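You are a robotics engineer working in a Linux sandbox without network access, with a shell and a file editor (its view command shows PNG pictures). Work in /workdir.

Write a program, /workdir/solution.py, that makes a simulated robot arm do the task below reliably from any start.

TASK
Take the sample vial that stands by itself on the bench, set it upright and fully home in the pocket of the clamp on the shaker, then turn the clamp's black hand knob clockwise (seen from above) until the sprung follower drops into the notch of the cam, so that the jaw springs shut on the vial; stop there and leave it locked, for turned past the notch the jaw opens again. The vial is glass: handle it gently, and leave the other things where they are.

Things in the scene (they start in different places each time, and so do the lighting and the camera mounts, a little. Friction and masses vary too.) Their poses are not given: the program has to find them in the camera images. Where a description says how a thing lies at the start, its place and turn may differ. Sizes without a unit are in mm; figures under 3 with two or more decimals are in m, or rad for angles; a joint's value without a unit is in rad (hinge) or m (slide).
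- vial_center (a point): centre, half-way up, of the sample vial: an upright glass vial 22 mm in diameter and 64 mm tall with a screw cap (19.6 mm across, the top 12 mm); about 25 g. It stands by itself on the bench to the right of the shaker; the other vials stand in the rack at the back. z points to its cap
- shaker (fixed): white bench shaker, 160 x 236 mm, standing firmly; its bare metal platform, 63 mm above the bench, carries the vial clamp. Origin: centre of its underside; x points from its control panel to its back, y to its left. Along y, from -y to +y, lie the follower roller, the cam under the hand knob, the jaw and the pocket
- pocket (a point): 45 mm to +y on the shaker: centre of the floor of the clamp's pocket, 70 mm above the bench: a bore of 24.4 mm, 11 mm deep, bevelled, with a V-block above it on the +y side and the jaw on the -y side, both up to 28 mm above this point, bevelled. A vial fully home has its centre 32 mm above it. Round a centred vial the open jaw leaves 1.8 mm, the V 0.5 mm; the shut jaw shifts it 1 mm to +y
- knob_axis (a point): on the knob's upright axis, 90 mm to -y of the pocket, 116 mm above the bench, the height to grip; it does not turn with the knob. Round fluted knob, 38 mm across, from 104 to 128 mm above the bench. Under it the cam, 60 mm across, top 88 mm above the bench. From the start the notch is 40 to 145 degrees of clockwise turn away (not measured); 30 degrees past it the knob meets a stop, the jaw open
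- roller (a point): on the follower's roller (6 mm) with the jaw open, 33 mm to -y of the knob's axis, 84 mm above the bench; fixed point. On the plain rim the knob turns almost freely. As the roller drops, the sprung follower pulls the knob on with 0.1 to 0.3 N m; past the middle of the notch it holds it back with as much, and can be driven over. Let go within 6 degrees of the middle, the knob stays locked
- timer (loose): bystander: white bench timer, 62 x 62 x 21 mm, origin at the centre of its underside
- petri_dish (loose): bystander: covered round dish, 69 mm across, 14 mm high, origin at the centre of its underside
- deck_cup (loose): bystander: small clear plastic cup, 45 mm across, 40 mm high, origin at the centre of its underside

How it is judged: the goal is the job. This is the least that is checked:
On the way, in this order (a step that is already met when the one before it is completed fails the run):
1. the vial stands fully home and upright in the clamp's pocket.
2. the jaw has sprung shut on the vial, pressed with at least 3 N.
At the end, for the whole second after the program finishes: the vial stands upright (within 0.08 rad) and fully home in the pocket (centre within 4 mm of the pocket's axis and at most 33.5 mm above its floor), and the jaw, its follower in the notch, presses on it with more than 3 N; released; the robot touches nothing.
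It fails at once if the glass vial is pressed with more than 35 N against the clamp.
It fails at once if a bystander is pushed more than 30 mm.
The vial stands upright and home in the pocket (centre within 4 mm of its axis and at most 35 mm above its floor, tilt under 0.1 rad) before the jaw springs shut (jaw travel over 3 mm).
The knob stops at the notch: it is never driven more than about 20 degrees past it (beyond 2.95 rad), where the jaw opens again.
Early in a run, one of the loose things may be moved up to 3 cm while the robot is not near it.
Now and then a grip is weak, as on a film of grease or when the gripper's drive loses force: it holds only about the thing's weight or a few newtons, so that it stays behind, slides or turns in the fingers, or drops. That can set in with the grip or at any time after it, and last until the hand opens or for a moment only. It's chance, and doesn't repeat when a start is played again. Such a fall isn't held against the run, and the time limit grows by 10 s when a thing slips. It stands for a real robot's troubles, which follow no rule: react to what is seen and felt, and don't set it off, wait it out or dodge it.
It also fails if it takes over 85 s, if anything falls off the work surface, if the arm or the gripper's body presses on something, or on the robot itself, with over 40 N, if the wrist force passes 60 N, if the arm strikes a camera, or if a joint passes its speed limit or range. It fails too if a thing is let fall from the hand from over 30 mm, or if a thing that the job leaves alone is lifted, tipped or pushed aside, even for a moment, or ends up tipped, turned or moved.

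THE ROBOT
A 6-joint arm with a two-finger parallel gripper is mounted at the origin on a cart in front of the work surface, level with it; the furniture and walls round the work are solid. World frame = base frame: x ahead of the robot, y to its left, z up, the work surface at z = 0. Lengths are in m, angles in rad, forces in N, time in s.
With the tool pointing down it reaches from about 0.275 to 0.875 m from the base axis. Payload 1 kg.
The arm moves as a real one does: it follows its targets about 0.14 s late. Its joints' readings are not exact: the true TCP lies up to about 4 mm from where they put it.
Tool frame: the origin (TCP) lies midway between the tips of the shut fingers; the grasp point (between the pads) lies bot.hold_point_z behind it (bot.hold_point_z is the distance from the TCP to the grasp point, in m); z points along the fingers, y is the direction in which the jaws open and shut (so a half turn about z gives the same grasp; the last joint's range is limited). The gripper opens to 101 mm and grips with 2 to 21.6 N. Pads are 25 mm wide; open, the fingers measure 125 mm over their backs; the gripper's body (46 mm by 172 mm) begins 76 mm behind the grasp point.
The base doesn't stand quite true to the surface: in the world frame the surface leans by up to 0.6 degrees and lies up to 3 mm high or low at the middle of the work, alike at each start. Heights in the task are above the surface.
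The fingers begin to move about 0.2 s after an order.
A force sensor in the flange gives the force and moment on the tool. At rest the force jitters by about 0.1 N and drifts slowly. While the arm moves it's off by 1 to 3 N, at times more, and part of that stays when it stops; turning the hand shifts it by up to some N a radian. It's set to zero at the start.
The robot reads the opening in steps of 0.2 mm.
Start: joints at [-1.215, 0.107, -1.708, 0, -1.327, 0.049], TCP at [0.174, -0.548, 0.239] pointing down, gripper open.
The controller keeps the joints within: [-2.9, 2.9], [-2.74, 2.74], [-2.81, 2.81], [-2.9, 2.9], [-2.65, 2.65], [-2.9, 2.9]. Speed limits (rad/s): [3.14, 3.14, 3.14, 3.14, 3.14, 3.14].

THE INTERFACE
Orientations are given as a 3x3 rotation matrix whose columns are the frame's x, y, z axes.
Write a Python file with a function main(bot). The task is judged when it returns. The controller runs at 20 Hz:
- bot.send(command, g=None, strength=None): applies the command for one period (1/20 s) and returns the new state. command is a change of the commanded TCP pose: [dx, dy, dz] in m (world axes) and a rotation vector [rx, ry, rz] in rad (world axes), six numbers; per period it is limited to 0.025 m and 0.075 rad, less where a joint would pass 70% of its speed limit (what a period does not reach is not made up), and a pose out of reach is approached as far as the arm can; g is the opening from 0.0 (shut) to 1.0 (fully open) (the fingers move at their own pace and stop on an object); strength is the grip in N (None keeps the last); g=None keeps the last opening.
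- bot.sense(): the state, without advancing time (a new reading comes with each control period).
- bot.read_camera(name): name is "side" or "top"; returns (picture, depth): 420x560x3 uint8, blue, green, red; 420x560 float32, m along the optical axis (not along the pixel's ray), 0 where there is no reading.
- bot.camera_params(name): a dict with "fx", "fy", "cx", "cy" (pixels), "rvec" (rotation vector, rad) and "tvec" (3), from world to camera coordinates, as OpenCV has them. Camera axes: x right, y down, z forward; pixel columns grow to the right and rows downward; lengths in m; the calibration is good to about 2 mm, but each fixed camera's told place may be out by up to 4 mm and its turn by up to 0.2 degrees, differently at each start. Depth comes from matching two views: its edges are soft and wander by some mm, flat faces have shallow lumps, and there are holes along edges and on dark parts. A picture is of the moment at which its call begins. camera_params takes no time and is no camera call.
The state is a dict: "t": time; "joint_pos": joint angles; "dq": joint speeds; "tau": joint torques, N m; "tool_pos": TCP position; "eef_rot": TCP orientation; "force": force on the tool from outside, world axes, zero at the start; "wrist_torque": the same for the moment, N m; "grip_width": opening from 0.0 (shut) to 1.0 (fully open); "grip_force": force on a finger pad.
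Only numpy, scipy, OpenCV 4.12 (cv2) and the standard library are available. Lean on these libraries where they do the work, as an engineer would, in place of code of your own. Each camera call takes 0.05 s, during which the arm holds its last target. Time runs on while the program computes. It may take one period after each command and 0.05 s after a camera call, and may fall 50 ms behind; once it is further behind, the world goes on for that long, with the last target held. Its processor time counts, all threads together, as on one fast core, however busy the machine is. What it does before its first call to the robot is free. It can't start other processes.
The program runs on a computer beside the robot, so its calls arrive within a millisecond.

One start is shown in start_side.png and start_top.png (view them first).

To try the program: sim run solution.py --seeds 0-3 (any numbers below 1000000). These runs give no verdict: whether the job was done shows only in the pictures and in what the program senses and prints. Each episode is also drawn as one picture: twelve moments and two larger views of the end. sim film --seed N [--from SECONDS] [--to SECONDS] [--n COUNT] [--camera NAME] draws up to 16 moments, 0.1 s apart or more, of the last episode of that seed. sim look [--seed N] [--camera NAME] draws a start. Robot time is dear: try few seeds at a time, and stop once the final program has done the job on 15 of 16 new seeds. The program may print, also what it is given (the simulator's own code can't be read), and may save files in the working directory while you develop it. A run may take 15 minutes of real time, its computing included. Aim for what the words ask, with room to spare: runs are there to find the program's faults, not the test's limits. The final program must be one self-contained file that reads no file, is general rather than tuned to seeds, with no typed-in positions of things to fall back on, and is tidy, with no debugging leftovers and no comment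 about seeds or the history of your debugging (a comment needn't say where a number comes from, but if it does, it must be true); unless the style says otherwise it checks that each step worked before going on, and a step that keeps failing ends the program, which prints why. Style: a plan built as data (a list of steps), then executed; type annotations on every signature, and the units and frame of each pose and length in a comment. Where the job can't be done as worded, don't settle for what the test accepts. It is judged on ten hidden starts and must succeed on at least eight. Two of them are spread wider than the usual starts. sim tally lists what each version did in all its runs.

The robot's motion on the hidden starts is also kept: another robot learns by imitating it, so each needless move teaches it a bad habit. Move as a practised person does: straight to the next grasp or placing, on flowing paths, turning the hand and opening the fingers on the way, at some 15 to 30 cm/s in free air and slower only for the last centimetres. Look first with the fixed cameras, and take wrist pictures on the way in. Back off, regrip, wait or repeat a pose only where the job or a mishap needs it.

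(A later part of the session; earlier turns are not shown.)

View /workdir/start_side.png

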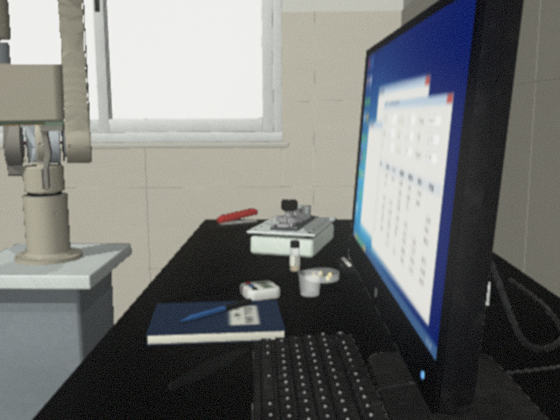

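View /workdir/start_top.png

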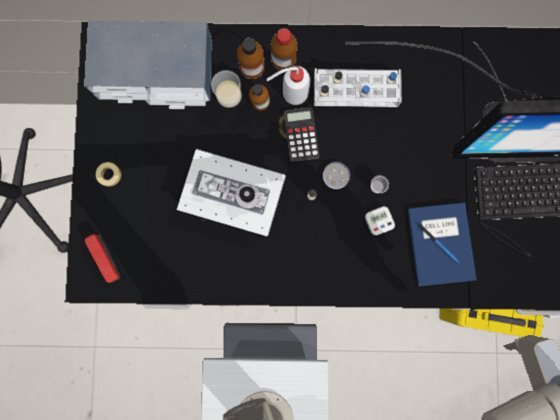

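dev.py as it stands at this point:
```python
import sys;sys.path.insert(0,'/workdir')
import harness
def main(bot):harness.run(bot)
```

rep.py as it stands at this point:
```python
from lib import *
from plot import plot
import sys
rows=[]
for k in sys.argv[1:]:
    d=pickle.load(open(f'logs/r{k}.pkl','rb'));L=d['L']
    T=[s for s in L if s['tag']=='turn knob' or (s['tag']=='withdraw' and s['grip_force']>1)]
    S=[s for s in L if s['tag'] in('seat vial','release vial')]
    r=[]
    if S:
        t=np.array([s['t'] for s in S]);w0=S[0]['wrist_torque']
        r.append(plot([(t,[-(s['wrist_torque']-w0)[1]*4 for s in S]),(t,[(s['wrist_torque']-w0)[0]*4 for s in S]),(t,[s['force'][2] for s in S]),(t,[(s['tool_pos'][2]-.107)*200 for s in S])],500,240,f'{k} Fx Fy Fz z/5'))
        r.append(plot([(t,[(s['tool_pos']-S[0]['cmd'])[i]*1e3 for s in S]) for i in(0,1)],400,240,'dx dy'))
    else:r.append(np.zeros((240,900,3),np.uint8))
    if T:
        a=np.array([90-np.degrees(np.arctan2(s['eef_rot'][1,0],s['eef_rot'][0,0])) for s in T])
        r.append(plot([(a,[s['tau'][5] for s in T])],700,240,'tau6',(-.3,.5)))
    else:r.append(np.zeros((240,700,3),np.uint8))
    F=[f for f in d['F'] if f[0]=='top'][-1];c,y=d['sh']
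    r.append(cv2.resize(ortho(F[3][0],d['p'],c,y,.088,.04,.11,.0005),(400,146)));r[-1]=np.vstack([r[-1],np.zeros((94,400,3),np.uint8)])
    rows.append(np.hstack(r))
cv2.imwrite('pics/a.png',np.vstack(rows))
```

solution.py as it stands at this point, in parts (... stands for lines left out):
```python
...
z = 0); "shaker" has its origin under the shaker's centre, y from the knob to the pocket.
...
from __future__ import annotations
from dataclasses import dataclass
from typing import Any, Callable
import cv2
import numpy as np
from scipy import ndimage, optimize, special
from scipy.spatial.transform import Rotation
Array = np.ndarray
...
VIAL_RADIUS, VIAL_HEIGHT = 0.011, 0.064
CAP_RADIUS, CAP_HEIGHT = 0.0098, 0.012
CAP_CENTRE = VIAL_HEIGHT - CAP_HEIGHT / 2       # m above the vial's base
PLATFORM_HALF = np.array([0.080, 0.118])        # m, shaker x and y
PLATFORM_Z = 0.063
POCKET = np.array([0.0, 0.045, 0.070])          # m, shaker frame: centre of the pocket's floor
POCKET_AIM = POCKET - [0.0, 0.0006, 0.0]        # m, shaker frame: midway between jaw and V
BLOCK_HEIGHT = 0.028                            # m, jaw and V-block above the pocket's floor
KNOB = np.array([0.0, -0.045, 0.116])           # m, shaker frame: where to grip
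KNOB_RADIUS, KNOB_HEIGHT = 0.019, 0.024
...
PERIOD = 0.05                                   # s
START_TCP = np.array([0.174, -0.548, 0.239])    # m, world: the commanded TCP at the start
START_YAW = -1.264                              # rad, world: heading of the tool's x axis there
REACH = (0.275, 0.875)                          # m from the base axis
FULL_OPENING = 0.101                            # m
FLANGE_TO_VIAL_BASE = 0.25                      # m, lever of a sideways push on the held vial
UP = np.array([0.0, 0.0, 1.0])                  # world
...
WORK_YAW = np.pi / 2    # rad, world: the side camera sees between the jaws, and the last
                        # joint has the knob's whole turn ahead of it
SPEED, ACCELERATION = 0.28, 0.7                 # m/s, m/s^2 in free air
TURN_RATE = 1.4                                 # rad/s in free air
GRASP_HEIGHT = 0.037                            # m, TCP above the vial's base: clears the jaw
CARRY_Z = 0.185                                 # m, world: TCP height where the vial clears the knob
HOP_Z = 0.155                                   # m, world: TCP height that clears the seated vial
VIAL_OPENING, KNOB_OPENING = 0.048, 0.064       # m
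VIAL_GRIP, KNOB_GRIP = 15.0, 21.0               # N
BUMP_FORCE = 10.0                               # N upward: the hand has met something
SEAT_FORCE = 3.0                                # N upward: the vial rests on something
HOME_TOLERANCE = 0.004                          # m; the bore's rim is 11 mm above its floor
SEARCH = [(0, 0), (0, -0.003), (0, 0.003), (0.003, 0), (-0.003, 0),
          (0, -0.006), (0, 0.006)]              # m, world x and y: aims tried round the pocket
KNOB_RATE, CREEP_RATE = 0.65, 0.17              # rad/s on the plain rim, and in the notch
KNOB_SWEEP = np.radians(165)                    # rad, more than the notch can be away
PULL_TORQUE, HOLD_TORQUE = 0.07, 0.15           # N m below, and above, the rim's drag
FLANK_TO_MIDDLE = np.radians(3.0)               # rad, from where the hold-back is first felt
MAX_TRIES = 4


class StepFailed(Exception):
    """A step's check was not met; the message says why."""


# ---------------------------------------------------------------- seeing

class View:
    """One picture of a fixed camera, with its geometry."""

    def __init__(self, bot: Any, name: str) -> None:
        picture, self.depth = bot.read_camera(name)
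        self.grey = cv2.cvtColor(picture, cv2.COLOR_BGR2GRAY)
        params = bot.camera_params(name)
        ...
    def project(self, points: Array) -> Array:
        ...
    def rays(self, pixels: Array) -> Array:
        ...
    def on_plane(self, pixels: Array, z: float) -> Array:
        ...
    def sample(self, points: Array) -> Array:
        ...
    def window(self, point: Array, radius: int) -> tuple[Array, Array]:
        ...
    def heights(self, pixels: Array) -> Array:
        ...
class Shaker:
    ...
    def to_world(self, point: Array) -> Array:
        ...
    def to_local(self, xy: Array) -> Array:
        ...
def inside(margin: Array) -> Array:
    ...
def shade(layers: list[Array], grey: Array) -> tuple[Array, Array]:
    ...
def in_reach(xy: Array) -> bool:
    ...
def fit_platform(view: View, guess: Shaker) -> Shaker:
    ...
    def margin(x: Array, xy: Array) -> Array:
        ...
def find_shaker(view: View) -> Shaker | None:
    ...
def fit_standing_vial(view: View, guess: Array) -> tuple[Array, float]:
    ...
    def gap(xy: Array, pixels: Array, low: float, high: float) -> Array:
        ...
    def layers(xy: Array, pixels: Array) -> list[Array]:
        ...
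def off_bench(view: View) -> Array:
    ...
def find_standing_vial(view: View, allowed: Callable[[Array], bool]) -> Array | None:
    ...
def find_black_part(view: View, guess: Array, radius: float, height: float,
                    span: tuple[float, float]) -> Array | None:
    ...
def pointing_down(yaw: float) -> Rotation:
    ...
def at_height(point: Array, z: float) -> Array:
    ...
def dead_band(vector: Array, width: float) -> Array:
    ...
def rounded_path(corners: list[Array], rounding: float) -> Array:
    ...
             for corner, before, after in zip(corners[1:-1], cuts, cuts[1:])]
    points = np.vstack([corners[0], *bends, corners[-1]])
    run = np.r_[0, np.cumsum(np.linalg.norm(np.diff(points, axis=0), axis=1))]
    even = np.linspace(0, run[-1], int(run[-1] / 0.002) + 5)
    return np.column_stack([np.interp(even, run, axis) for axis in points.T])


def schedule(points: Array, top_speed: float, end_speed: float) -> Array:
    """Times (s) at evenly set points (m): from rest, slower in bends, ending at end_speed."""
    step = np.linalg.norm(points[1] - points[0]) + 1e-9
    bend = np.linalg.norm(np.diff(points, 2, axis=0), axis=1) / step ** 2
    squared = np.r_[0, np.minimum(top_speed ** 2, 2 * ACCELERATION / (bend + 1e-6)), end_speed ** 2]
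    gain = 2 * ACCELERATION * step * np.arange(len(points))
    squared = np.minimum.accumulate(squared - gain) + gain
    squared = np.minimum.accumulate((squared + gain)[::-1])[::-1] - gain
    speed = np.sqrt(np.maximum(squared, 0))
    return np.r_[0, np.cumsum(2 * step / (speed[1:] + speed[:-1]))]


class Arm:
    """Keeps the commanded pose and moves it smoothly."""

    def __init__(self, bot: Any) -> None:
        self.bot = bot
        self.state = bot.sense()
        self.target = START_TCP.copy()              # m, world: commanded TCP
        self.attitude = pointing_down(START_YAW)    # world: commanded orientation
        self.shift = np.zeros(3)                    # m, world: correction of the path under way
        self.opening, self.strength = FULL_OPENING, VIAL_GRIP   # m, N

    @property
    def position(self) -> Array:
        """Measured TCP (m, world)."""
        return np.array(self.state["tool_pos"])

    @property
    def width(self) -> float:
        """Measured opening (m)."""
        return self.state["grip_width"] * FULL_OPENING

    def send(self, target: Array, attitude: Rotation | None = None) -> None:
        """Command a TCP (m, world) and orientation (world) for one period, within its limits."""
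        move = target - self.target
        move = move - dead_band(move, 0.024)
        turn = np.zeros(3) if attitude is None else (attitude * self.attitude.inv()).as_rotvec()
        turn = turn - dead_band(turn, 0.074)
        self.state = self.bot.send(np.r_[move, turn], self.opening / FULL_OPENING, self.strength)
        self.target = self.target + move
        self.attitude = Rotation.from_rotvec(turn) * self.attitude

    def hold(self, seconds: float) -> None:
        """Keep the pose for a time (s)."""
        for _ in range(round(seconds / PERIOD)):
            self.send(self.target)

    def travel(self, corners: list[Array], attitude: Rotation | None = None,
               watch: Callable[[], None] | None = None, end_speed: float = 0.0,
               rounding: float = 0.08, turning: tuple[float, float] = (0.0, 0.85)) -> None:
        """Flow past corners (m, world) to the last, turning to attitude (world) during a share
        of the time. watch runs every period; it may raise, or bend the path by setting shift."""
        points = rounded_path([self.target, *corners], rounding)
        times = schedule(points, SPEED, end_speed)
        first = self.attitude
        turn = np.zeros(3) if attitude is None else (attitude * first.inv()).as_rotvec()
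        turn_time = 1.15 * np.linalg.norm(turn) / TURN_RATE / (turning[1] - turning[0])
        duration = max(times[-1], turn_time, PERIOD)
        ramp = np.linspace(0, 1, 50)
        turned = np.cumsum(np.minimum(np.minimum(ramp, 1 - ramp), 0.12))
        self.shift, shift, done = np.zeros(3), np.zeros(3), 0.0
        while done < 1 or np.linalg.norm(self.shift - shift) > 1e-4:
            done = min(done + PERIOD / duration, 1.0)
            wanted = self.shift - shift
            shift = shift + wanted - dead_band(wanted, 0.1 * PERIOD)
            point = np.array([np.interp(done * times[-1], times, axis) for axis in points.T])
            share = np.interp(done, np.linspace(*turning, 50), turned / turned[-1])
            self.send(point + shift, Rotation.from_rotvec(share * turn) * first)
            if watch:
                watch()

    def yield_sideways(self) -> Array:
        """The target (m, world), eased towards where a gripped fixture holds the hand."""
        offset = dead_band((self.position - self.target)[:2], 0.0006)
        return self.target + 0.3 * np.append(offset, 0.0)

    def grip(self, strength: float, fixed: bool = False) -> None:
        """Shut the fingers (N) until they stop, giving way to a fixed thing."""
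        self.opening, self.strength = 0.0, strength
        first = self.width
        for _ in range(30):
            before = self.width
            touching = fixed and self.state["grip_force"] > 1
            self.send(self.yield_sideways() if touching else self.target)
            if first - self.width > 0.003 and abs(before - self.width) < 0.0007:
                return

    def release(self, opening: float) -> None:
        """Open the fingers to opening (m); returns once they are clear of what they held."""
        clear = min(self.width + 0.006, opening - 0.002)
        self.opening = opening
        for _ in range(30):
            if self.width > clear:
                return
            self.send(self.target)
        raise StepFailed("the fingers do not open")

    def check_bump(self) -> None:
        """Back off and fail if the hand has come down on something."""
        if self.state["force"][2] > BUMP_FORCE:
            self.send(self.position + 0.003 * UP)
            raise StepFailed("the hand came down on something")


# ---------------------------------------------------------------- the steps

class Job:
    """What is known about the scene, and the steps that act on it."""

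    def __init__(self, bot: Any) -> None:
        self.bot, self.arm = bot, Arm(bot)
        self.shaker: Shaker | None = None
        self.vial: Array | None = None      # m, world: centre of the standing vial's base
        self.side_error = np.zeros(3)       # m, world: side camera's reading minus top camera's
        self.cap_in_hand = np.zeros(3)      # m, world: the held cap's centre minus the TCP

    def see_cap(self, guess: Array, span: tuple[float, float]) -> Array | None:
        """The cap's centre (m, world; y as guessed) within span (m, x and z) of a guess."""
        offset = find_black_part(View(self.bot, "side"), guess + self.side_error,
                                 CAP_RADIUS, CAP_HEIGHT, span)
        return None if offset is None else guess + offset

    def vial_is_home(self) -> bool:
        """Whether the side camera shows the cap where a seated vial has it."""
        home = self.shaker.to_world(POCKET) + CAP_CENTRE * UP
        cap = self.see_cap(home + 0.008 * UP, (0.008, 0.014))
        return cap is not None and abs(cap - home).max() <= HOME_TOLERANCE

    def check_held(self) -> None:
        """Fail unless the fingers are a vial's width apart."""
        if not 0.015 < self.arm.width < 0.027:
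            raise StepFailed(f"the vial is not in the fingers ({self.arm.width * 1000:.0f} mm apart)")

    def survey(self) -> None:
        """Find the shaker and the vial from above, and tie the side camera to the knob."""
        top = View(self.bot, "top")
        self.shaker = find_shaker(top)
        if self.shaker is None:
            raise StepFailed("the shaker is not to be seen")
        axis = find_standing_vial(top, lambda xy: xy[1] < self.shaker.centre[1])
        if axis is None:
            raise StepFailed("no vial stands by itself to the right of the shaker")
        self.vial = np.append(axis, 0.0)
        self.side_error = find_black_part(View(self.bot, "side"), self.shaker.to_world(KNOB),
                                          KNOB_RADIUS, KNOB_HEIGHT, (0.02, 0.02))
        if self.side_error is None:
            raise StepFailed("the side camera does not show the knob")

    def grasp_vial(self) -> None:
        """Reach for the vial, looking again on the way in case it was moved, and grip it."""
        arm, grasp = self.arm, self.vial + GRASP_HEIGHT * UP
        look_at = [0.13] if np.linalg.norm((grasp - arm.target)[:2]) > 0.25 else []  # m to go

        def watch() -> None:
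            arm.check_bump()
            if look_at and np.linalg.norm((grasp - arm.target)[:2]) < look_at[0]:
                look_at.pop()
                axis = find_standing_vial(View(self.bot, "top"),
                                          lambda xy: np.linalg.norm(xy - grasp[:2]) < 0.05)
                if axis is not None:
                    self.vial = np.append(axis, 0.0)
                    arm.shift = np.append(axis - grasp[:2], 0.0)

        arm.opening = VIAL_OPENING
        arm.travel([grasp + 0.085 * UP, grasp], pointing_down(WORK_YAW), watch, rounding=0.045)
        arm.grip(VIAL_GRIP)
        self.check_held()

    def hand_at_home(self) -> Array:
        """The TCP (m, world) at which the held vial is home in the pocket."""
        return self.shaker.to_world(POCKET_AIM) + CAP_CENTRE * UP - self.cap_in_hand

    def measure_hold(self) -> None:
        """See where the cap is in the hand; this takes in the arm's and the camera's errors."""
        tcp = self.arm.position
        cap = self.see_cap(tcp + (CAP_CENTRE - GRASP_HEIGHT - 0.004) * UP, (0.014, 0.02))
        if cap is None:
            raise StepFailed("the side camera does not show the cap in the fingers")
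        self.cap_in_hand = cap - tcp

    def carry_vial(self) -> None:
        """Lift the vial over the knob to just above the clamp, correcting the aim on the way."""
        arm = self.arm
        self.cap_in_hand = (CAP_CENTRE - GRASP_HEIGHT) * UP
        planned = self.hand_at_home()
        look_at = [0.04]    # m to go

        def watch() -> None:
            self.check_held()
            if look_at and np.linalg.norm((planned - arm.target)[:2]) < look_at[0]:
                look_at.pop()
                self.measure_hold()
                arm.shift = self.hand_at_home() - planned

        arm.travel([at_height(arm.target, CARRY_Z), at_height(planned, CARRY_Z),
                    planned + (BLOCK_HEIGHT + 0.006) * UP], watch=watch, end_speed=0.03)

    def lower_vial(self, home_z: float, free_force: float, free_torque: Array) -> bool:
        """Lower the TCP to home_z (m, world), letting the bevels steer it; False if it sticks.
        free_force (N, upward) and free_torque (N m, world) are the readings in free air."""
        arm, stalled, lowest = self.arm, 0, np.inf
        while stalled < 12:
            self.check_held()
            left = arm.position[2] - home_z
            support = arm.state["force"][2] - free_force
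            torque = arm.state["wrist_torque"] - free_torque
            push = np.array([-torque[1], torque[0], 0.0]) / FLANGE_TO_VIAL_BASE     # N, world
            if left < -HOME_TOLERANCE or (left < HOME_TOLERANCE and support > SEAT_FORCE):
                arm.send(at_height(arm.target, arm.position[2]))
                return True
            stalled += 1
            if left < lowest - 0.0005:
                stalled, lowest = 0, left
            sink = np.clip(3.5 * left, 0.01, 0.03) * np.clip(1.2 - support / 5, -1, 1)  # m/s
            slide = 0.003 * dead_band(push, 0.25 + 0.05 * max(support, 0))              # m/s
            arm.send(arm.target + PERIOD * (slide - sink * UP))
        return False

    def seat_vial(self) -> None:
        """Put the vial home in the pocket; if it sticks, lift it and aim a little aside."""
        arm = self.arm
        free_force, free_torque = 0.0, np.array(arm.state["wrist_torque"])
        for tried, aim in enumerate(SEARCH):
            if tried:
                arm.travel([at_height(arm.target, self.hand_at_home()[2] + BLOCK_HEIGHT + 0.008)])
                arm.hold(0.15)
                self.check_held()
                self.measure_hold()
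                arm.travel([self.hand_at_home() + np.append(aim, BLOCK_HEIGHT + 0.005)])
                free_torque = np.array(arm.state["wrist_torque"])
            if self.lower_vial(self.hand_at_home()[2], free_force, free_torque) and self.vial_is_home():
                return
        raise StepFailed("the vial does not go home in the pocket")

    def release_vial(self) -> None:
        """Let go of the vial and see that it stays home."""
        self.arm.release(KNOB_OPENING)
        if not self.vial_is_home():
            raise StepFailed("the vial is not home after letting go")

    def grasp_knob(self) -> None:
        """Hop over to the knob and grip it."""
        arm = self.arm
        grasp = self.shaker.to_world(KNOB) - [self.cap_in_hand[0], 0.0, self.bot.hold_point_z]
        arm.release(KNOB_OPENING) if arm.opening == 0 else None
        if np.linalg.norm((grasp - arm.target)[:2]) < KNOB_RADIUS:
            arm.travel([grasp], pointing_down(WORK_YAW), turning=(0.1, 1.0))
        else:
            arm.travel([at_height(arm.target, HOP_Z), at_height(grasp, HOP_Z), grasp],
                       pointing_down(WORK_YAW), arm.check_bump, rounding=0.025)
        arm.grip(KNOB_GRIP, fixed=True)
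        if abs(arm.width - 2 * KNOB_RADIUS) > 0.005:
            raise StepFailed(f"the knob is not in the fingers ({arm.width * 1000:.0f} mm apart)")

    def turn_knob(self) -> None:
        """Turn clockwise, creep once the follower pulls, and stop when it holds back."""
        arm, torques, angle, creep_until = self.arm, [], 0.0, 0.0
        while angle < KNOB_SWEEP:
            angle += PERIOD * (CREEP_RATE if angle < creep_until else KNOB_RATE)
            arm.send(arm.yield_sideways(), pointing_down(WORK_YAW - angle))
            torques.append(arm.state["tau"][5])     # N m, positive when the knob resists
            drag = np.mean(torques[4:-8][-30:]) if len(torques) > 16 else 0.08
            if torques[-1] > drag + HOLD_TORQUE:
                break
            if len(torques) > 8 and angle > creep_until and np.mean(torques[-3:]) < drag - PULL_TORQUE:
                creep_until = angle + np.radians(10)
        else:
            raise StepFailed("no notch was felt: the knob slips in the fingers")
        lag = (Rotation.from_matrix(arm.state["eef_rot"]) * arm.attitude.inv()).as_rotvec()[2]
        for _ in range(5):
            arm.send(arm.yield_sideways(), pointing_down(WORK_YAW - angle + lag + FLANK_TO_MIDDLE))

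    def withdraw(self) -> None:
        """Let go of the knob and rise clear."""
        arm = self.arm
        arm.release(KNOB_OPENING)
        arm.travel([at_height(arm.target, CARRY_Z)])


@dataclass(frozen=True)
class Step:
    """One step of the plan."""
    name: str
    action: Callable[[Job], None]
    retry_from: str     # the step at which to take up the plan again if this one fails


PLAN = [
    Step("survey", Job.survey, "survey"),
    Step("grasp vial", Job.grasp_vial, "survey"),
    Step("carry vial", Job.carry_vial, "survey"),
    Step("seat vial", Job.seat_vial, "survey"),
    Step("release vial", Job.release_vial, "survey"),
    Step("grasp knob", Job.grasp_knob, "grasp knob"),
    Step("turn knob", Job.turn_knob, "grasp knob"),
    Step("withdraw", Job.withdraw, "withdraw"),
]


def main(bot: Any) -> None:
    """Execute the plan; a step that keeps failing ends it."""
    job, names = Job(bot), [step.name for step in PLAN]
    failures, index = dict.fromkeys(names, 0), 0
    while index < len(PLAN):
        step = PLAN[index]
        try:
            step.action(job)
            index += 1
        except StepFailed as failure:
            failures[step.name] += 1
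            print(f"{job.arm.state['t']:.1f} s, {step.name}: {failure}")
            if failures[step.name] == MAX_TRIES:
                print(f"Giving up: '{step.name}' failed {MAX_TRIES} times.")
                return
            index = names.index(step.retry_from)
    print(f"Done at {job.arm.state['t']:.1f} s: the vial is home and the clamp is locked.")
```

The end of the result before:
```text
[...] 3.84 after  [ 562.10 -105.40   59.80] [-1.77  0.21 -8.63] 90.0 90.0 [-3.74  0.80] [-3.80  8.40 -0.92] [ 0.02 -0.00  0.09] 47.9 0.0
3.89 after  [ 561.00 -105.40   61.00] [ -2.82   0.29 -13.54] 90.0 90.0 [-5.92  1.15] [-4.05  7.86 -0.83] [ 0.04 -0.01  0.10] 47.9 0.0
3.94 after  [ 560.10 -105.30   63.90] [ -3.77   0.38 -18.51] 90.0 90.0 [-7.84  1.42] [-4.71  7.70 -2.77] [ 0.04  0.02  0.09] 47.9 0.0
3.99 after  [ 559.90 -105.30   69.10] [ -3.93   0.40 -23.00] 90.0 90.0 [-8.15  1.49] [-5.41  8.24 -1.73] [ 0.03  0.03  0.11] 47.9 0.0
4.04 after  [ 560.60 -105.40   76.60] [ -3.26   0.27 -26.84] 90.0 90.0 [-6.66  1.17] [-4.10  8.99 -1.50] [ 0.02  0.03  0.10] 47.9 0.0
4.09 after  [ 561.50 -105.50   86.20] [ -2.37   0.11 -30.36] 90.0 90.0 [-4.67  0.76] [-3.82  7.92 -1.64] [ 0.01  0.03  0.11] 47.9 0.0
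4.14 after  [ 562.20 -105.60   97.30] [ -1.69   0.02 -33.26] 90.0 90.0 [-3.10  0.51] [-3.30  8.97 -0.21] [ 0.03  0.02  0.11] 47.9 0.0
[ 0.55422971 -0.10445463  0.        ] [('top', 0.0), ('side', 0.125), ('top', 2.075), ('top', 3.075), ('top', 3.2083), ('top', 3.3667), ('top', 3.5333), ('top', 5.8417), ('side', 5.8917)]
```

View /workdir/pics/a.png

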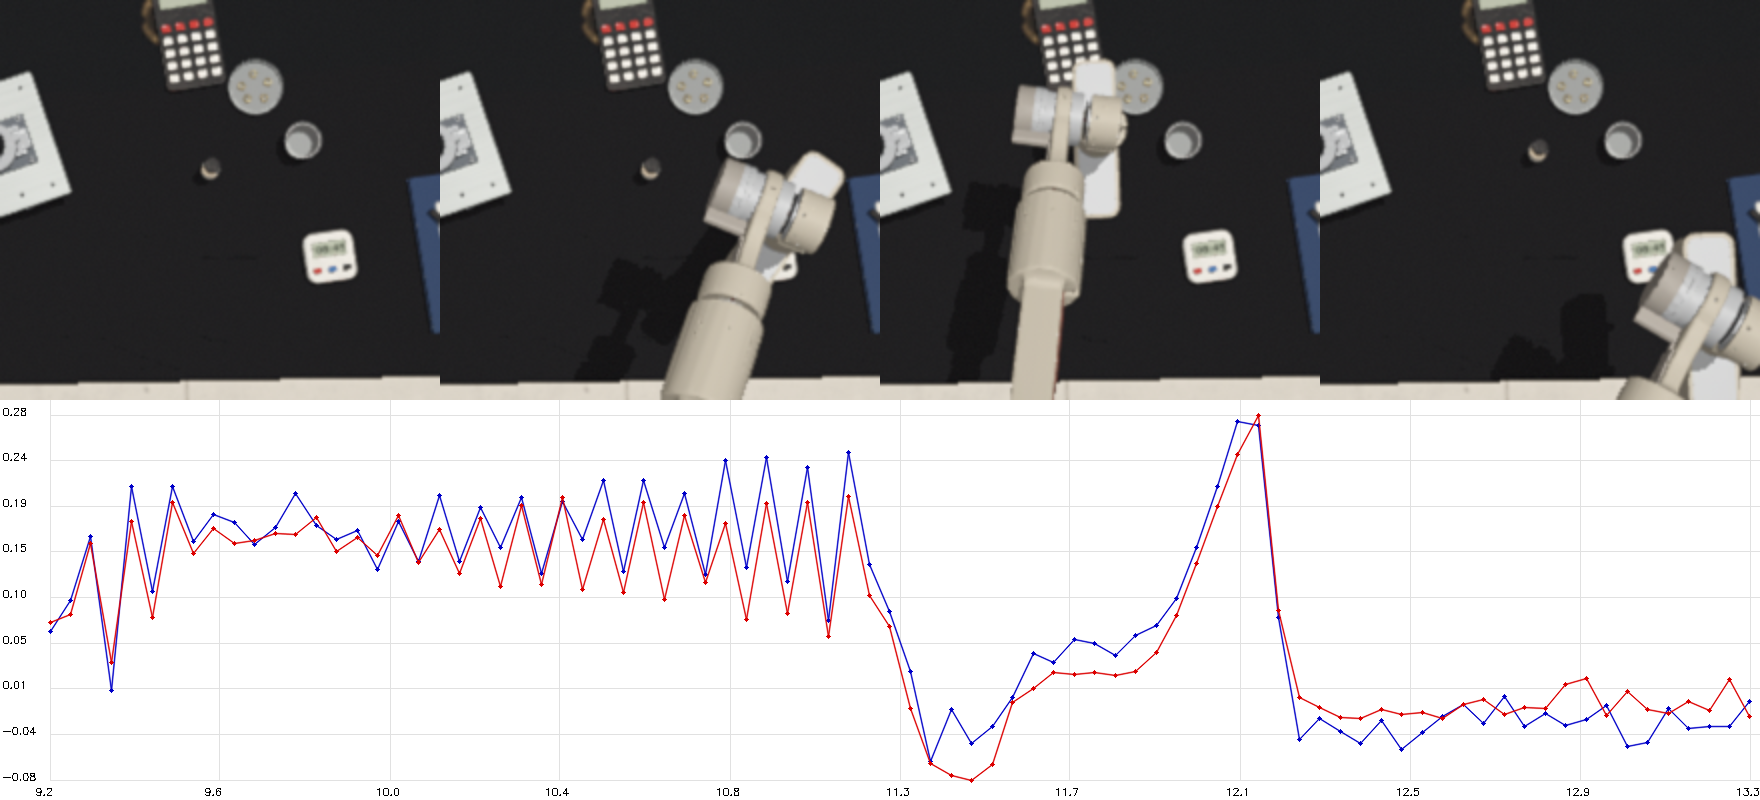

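```bash
cd /workdir; sim film --seed 1 --from 1.9 --to 3.4 --n 16 --camera side
```

```text
picture: /workdir/pics/part_0_1.png
```

View /workdir/pics/part_0_1.png

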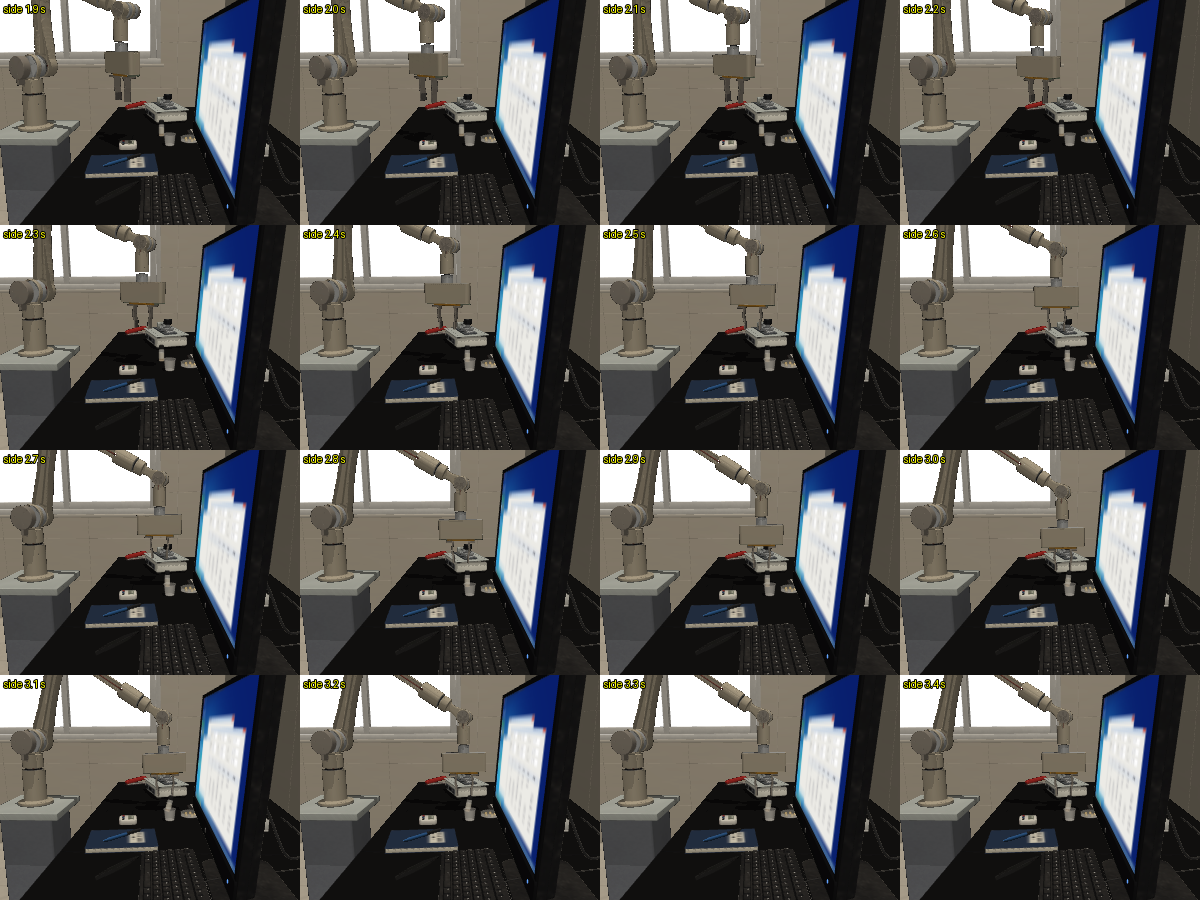

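```bash
cd /workdir; cat > watch.py <<'E'
import sys;sys.path.insert(0,'/workdir')
import numpy as np,cv2
def main(bot):
    F=[]
    while bot.sense()['t']<7:
        t=bot.sense()['t'];F.append((t,bot.read_camera('top')[0][130:280,280:420,1].astype(np.int16)))
    print([(round(b[0],2),int((abs(b[1]-a[1])>20).sum())) for a,b in zip(F,F[1:]) if (abs(b[1]-a[1])>20).sum()>3])
E
sim run watch.py --seeds 1-4 | grep -v drawn
```

```text
seed 1: ran (8.3 s)
  peaks (forces smoothed over 0.04 s; joint_speed as a share of its limit): {'wrist_N': 0.36, 'joint_speed': 0.0}
  printed:
    []
seed 2: ran (8.3 s)
  peaks (forces smoothed over 0.04 s; joint_speed as a share of its limit): {'wrist_N': 0.36, 'joint_speed': 0.0}
  printed:
    []
seed 3: ran (8.3 s)
  peaks (forces smoothed over 0.04 s; joint_speed as a share of its limit): {'wrist_N': 0.36, 'joint_speed': 0.0}
  printed:
    []
seed 4: ran (8.3 s)
  peaks (forces smoothed over 0.04 s; joint_speed as a share of its limit): {'wrist_N': 0.36, 'joint_speed': 0.0}
  printed:
    []
4 run
```

```bash
cd /workdir; cat > watch.py <<'E'
import sys;sys.path.insert(0,'/workdir')
import numpy as np,cv2,solution as S
def main(bot):
    j=S.Job(bot);j.survey();a=j.arm;v=j.vial.copy();O=[]
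    def w():
        s=a.state;x=S.find_standing_vial(S.View(bot,'top'),lambda xy:np.linalg.norm(xy-v[:2])<.05)
        O.append((round(s['t'],2),round(np.linalg.norm((a.position-v)[:2])*1e3),round(np.linalg.norm(a.position-v-[0,0,.032])*1e3),None if x is None else tuple(((x-v[:2])*1e3).round(1).tolist())))
    a.travel([v+[-.03,-.15,.11],v+[0,0,.09]],S.pointing_down(S.WORK_YAW),w)
    print(v,[b for a,b in zip(O,O[1:]) if (a[3] is None)!=(b[3] is None) or (b[3] and np.hypot(*np.subtract(a[3],b[3]))>.5)])
E
sim run watch.py --seeds 1-4 | grep -v drawn
```

```text
seed 1: ran (7.0 s, 0.1 s of it while the program computed)
  peaks (forces smoothed over 0.04 s; joint_speed as a share of its limit): {'wrist_N': 0.72, 'joint_speed': 0.19}
  printed:
    [ 0.55423515 -0.10445278  0.        ] [(2.75, 329, 355, (22.9, -10.2)), (4.75, 82, 106, None)]
seed 2: ran (7.01 s, 0.11 s of it while the program computed)
  peaks (forces smoothed over 0.04 s; joint_speed as a share of its limit): {'wrist_N': 0.73, 'joint_speed': 0.2}
  printed:
    [ 0.49298723 -0.08597925  0.        ] [(1.56, 462, 495, (14.9, 10.4)), (4.76, 76, 102, None)]
seed 3: ran (7.12 s, 0.12 s of it while the program computed)
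  peaks (forces smoothed over 0.04 s; joint_speed as a share of its limit): {'wrist_N': 0.79, 'joint_speed': 0.18}
  printed:
    [ 0.58834503 -0.06788302  0.        ] [(2.07, 454, 482, (21.0, -8.1)), (4.87, 90, 113, None)]
seed 4: ran (7.01 s, 0.11 s of it while the program computed)
  peaks (forces smoothed over 0.04 s; joint_speed as a share of its limit): {'wrist_N': 0.7, 'joint_speed': 0.2}
  printed:
    [ 0.50789383 -0.10188923  0.        ] [(2.96, 292, 317, (18.0, -8.8)), (4.66, 89, 113, None)]
4 run
```

```bash
cd /workdir; python3 - <<'E'
s=open('solution.py').read()
def rep(a,b):
    global s
    assert s.count(a)==1,a
    s=s.replace(a,b)
def between(a,b,new):
    global s
    i=s.index(a);j=s.index(b,i) if b else len(s);s=s[:i]+new+s[j:]
between("def schedule(","class Arm:",'''def schedule(points: Array, start_speed: float, end_speed: float) -> Array:
    """Times (s) at evenly set points (m), slower in bends, between two speeds (m/s)."""
    step = np.linalg.norm(points[1] - points[0]) + 1e-9
    bend = np.linalg.norm(np.diff(points, 2, axis=0), axis=1) / step ** 2
    squared = np.r_[start_speed ** 2, np.minimum(SPEED ** 2, 2 * ACCELERATION / (bend + 1e-6)),
                    end_speed ** 2]
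    gain = 2 * ACCELERATION * step * np.arange(len(points))
    squared = np.minimum.accumulate(squared - gain) + gain
    squared = np.minimum.accumulate((squared + gain)[::-1])[::-1] - gain
    speed = np.sqrt(np.maximum(squared, 0))
    return np.r_[0, np.cumsum(2 * step / (speed[1:] + speed[:-1]))]


''')
rep("""        self.shift = np.zeros(3)                    # m, world: correction of the path under way
""","""        self.speed = 0.0                            # m/s, of the commanded TCP
""")
rep("""        self.target = self.target + move
""","""        self.target, self.speed = self.target + move, np.linalg.norm(move) / PERIOD
""")
between("    def travel(","    def yield_sideways",'''    def travel(self, corners: list[Array], attitude: Rotation | None = None,
               check: Callable[[], None] | None = None, end_speed: float = 0.0,
               rounding: float = 0.08) -> None:
        """Flow past corners (m, world), cut by up to rounding (m), to the last one, arriving at
        end_speed (m/s) and turning to attitude (world) on the way. check runs every period."""
        points = rounded_path([self.target, *corners], rounding)
        times = schedule(points, self.speed, end_speed)
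        first = self.attitude
        turn = np.zeros(3) if attitude is None else (attitude * first.inv()).as_rotvec()
        duration = max(times[-1], 1.15 * np.linalg.norm(turn) / TURN_RATE, PERIOD)
        ramp = np.linspace(0, 1, 50)
        turned = np.cumsum(np.minimum(np.minimum(ramp, 1 - ramp), 0.12))
        for done in np.linspace(0, 1, int(np.ceil(duration / PERIOD)) + 1)[1:]:
            point = np.array([np.interp(done * times[-1], times, axis) for axis in points.T])
            share = np.interp(done, ramp, turned / turned[-1])
            self.send(point, Rotation.from_rotvec(share * turn) * first)
            if check:
                check()

''')
rep("""            self.send(self.position + 0.003 * UP)
            raise StepFailed("the hand came down on something")
""","""            self.send(at_height(self.target, self.position[2] + 0.005))
            self.hold(0.1)
            raise StepFailed("the hand came down on something")
""")
rep('''    """A step's check was not met; the message says why."""
''','''    """A step's check was not met; the message says why."""


class VialLost(StepFailed):
    """The vial is not where the plan has it, and must be looked for."""
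''')
rep("""KNOB_RATE, CREEP_RATE = 0.65, 0.17 ""","""KNOB_RATE, CREEP_RATE = 0.65, 0.20 """)
between("PULL_TORQUE,","MAX_TRIES","""PULL_TORQUE, HOLD_TORQUE = 0.08, 0.11           # N m below, and above, the rim's drag
FLANK_TORQUE = 0.26                             # N m, the least that counts as a flank of the notch
SLIP_TORQUE = 0.04                              # N m, too little to be turning the knob
NOTCH_WIDTH = np.radians(16)                    # rad, from the first pull to the hold-back
FLANK_TO_MIDDLE = np.radians(3.5)               # rad, from where the hold-back is felt
""")
rep("""HOP_Z =""","""SKIM_Z = 0.088                                  # m, world: TCP height that clears the standing vial
HOP_Z =""")
rep("""UP = np""","""WRIST_HEIGHT, WRIST_RADIUS = 0.33, 0.085        # m above the TCP, and m: what hides things from above
UP = np""")
rep("VIAL_OPENING, KNOB_OPENING = 0.048,","VIAL_OPENING, KNOB_OPENING = 0.052,")
between("class Job:","    def see_cap",'''class Job:
    """What is known about the scene, and the steps that act on it."""

    def __init__(self, bot: Any) -> None:
        self.bot, self.arm = bot, Arm(bot)
        self.top: View | None = None        # the first picture from above
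        self.shaker: Shaker | None = None
        self.vial: Array | None = None      # m, world: centre of the vial's base; None if unknown
        self.home = False                   # the vial is home in the pocket
        self.side_error = np.zeros(3)       # m, world: side camera's reading minus top camera's
        self.cap_in_hand = np.zeros(3)      # m, world: the held cap's centre minus the TCP

''')
between("    def check_held","    def hand_at_home",'''    def check_held(self) -> None:
        """Stop and fail unless the fingers are a vial's width apart."""
        if not 0.015 < self.arm.width < 0.027:
            self.arm.hold(PERIOD)
            raise VialLost("the vial is not in the fingers")

    def survey(self) -> None:
        """Find the shaker and the vial from above, and tie the side camera to the knob."""
        self.top = View(self.bot, "top")
        self.shaker = find_shaker(self.top)
        if self.shaker is None:
            raise StepFailed("the shaker is not to be seen")
        axis = find_standing_vial(self.top, lambda xy: xy[1] < self.shaker.centre[1])
        if axis is None:
            raise StepFailed("no vial stands by itself to the right of the shaker")
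        self.side_error = find_black_part(View(self.bot, "side"), self.shaker.to_world(KNOB),
                                          KNOB_RADIUS, KNOB_HEIGHT, (0.02, 0.02))
        if self.side_error is None:
            raise StepFailed("the side camera does not show the knob")
        self.vial = np.append(axis, 0.0)

    def lookout(self, point: Array, z: float, gap: float) -> Array:
        """The TCP (m, world) at height z (m), to the right of a point (m, world), from which
        the wrist leaves a gap (m) beside that point in the top view."""
        camera = self.top.origin
        scale = 1 - (z + WRIST_HEIGHT) / camera[2]
        y = camera[1] + scale * (point[1] - gap - camera[1]) - WRIST_RADIUS
        return np.array([point[0] - 0.03, min(y, point[1] - 0.07), z])

    def reach_for_vial(self) -> None:
        """Head for the vial, and look again just before the arm hides it: it may have been moved."""
        arm, speed = self.arm, 0.2
        lookout = self.lookout(self.vial, SKIM_Z, 0.04)
        lead = (at_height(self.vial, SKIM_Z) - lookout) * 0.2   # the arm lags its target
        arm.opening = VIAL_OPENING
        arm.travel([lookout - 2 * lead, lookout + lead], pointing_down(WORK_YAW), arm.check_bump, speed)
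        axis = find_standing_vial(View(self.bot, "top"),
                                  lambda xy: np.linalg.norm(xy - self.vial[:2]) < 0.05)
        if axis is None:
            raise VialLost("the vial is not to be seen where it stood")
        self.vial, self.near_vial = np.append(axis, 0.0), True

    def find_vial(self) -> None:
        """After a mishap: clear the view and find where the vial has come to rest."""
        raise StepFailed("todo")

    def grasp_vial(self) -> None:
        """Come down round the vial and grip its top."""
        arm = self.arm
        arm.opening = VIAL_OPENING
        try:
            arm.travel([self.vial + SKIM_Z * UP, self.vial + GRASP_HEIGHT * UP],
                       pointing_down(WORK_YAW), arm.check_bump, rounding=0.035)
        except StepFailed as failure:
            raise VialLost(failure) from None
        arm.grip(VIAL_GRIP)
        self.check_held()

''')
between("    def carry_vial","    def lower_vial",'''    def carry_vial(self) -> None:
        """Lift the vial over the knob to just above the clamp, correcting the aim on the way."""
        arm = self.arm
        lifted = at_height(arm.target, CARRY_Z)
        run = at_height(self.shaker.to_world(POCKET), CARRY_Z) - lifted
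        arm.travel([lifted, lifted + dead_band(run, 0.035)], check=self.check_held, end_speed=0.17)
        self.measure_hold()
        home = self.hand_at_home()
        arm.travel([at_height(home, CARRY_Z), home + (BLOCK_HEIGHT + 0.006) * UP],
                   check=self.check_held, end_speed=0.03)

''')
rep("""        self.arm.release(KNOB_OPENING)
        if not self.vial_is_home():
            raise StepFailed("the vial is not home after letting go")
""","""        self.arm.release(KNOB_OPENING)
        self.home = self.vial_is_home()
        if not self.home:
            raise VialLost("the vial is not home after letting go")
""")
between("    def grasp_knob","    def withdraw",'''    def grasp_knob(self) -> None:
        """Hop over to the knob, or wind the open hand back round it, and grip it."""
        arm = self.arm
        grasp = self.shaker.to_world(KNOB) - [self.cap_in_hand[0], 0.0, self.bot.hold_point_z]
        arm.release(KNOB_OPENING)
        if np.linalg.norm(grasp - arm.target) < 0.012:
            arm.travel([grasp], pointing_down(WORK_YAW))
        else:
            z = max(HOP_Z, arm.target[2])
            arm.travel([at_height(arm.target, z), at_height(grasp, z), grasp],
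                       pointing_down(WORK_YAW), arm.check_bump, rounding=0.025)
        arm.grip(KNOB_GRIP, fixed=True)
        if abs(arm.width - 2 * KNOB_RADIUS) > 0.005:
            raise StepFailed("the knob is not in the fingers")

    def twist(self, angle: float) -> float:
        """Command the hand to angle (rad, clockwise from WORK_YAW) for one period. Returns the
        last joint's torque (N m), positive when the knob resists a clockwise turn."""
        self.arm.send(self.arm.yield_sideways(), pointing_down(WORK_YAW - angle))
        return self.arm.state["tau"][5]

    def twisted(self) -> float:
        """The hand's measured angle (rad, clockwise from WORK_YAW)."""
        heading = self.arm.state["eef_rot"][:2, 0]
        return (WORK_YAW - np.arctan2(heading[1], heading[0]) + 1) % (2 * np.pi) - 1

    def feel_other_flank(self, flank: float) -> float:
        """Turn back from a flank (rad) to the notch's other one; returns the middle (rad)."""
        for angle in np.arange(flank, flank - NOTCH_WIDTH, -CREEP_RATE * PERIOD):
            if self.twist(angle) < -FLANK_TORQUE:
                return (flank + self.twisted()) / 2
        raise StepFailed("what held the knob back was not the notch")

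    def turn_knob(self) -> None:
        """Turn clockwise, creep once the follower pulls, and stop when it holds back.
        Means over two or more periods smooth the ripple of the cam's rim."""
        torques, angle, drag, pulled_at = [], 0.0, 0.0, None
        while len(torques) < 2 or np.mean(torques[-2:]) < max(drag + HOLD_TORQUE, FLANK_TORQUE):
            if angle > (KNOB_SWEEP if pulled_at is None else pulled_at + NOTCH_WIDTH) or (
                    len(torques) > 16 and np.max(torques[-12:]) < SLIP_TORQUE and pulled_at is None):
                self.twist(self.twisted())
                raise StepFailed("the knob slips in the fingers")
            rate = KNOB_RATE * min(1, (len(torques) + 1) / 4) if pulled_at is None else CREEP_RATE
            angle += rate * PERIOD
            torques.append(self.twist(angle))
            if len(torques) >= 10 and pulled_at is None:
                drag = np.mean(torques[4:-4][-24:])
                if np.mean(torques[-2:]) < drag - PULL_TORQUE:
                    pulled_at = angle
        flank = self.twisted()
        middle = self.feel_other_flank(flank) if pulled_at is None else flank - FLANK_TO_MIDDLE
        torques = [self.twist(middle) for _ in range(5)]
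        if abs(torques[-1]) > FLANK_TORQUE:
            raise StepFailed("the knob does not rest in the notch")

''')
between("PLAN = [","def main",'''PLAN = [
    Step("survey", Job.survey, "survey"),
    Step("reach for vial", Job.reach_for_vial, "reach for vial"),
    Step("grasp vial", Job.grasp_vial, "grasp vial"),
    Step("carry vial", Job.carry_vial, "carry vial"),
    Step("seat vial", Job.seat_vial, "carry vial"),
    Step("release vial", Job.release_vial, "release vial"),
    Step("grasp knob", Job.grasp_knob, "grasp knob"),
    Step("turn knob", Job.turn_knob, "grasp knob"),
    Step("withdraw", Job.withdraw, "withdraw"),
]


''')
rep("""            index = names.index(step.retry_from)""","""            if isinstance(failure, VialLost):
                return
            index = names.index(step.retry_from)""")
open('solution.py','w').write(s)
E
rm logs/r*; sim run dev.py --seeds 0-3 | grep -v drawn; python3 rep.py 0 1 2 3
```

View /workdir/pics/a.png

```text
seed 0: ran (17.36 s, 0.16 s of it while the program computed)
  peaks (forces smoothed over 0.04 s; joint_speed as a share of its limit): {'wrist_N': 4.69, 'joint_speed': 0.35}
  printed:
    Done at 13.9 s: the vial is home and the clamp is locked.
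    log 0 survey@0.0 reach for vial@2.6 grasp vial@3.9 carry vial@6.6 seat vial@8.0 release vial@8.4 grasp knob@10.1 turn knob@12.9 withdraw@13.9 cap [ 5.5  0.  20. ] side [-3.  0. -4.]
seed 1: ran (18.82 s, 0.07 s of it while the program computed)
  peaks (forces smoothed over 0.04 s; joint_speed as a share of its limit): {'wrist_N': 5.81, 'joint_speed': 0.34}
  printed:
    Done at 15.1 s: the vial is home and the clamp is locked.
    log 1 survey@0.0 reach for vial@2.5 grasp vial@3.8 carry vial@6.3 seat vial@7.9 release vial@8.2 grasp knob@10.0 turn knob@14.1 withdraw@15.1 cap [-4.  0. 20.] side [ 6.5  0.  -6. ]
seed 2: ran (17.25 s, 0.15 s of it while the program computed)
  peaks (forces smoothed over 0.04 s; joint_speed as a share of its limit): {'wrist_N': 3.93, 'joint_speed': 0.34}
  printed:
    Done at 13.8 s: the vial is home and the clamp is locked.
    log 2 survey@0.0 reach for vial@2.6 grasp vial@4.0 carry vial@6.1 seat vial@7.5 release vial@7.9 grasp knob@9.7 turn knob@12.8 withdraw@13.8 cap [ 2.5  0.  17. ] side [-5.  0. -2.]
seed 3: ran (17.83 s, 0.18 s of it while the program computed)
  peaks (forces smoothed over 0.04 s; joint_speed as a share of its limit): {'wrist_N': 5.67, 'joint_speed': 0.35}
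  printed:
    Done at 14.4 s: the vial is home and the clamp is locked.
    log 3 survey@0.0 reach for vial@2.6 grasp vial@4.0 carry vial@6.0 seat vial@7.7 release vial@8.1 grasp knob@9.8 turn knob@13.4 withdraw@14.4 cap [-0.5  0.  18. ] side [ 3.   0.  -7.5]
4 run
```

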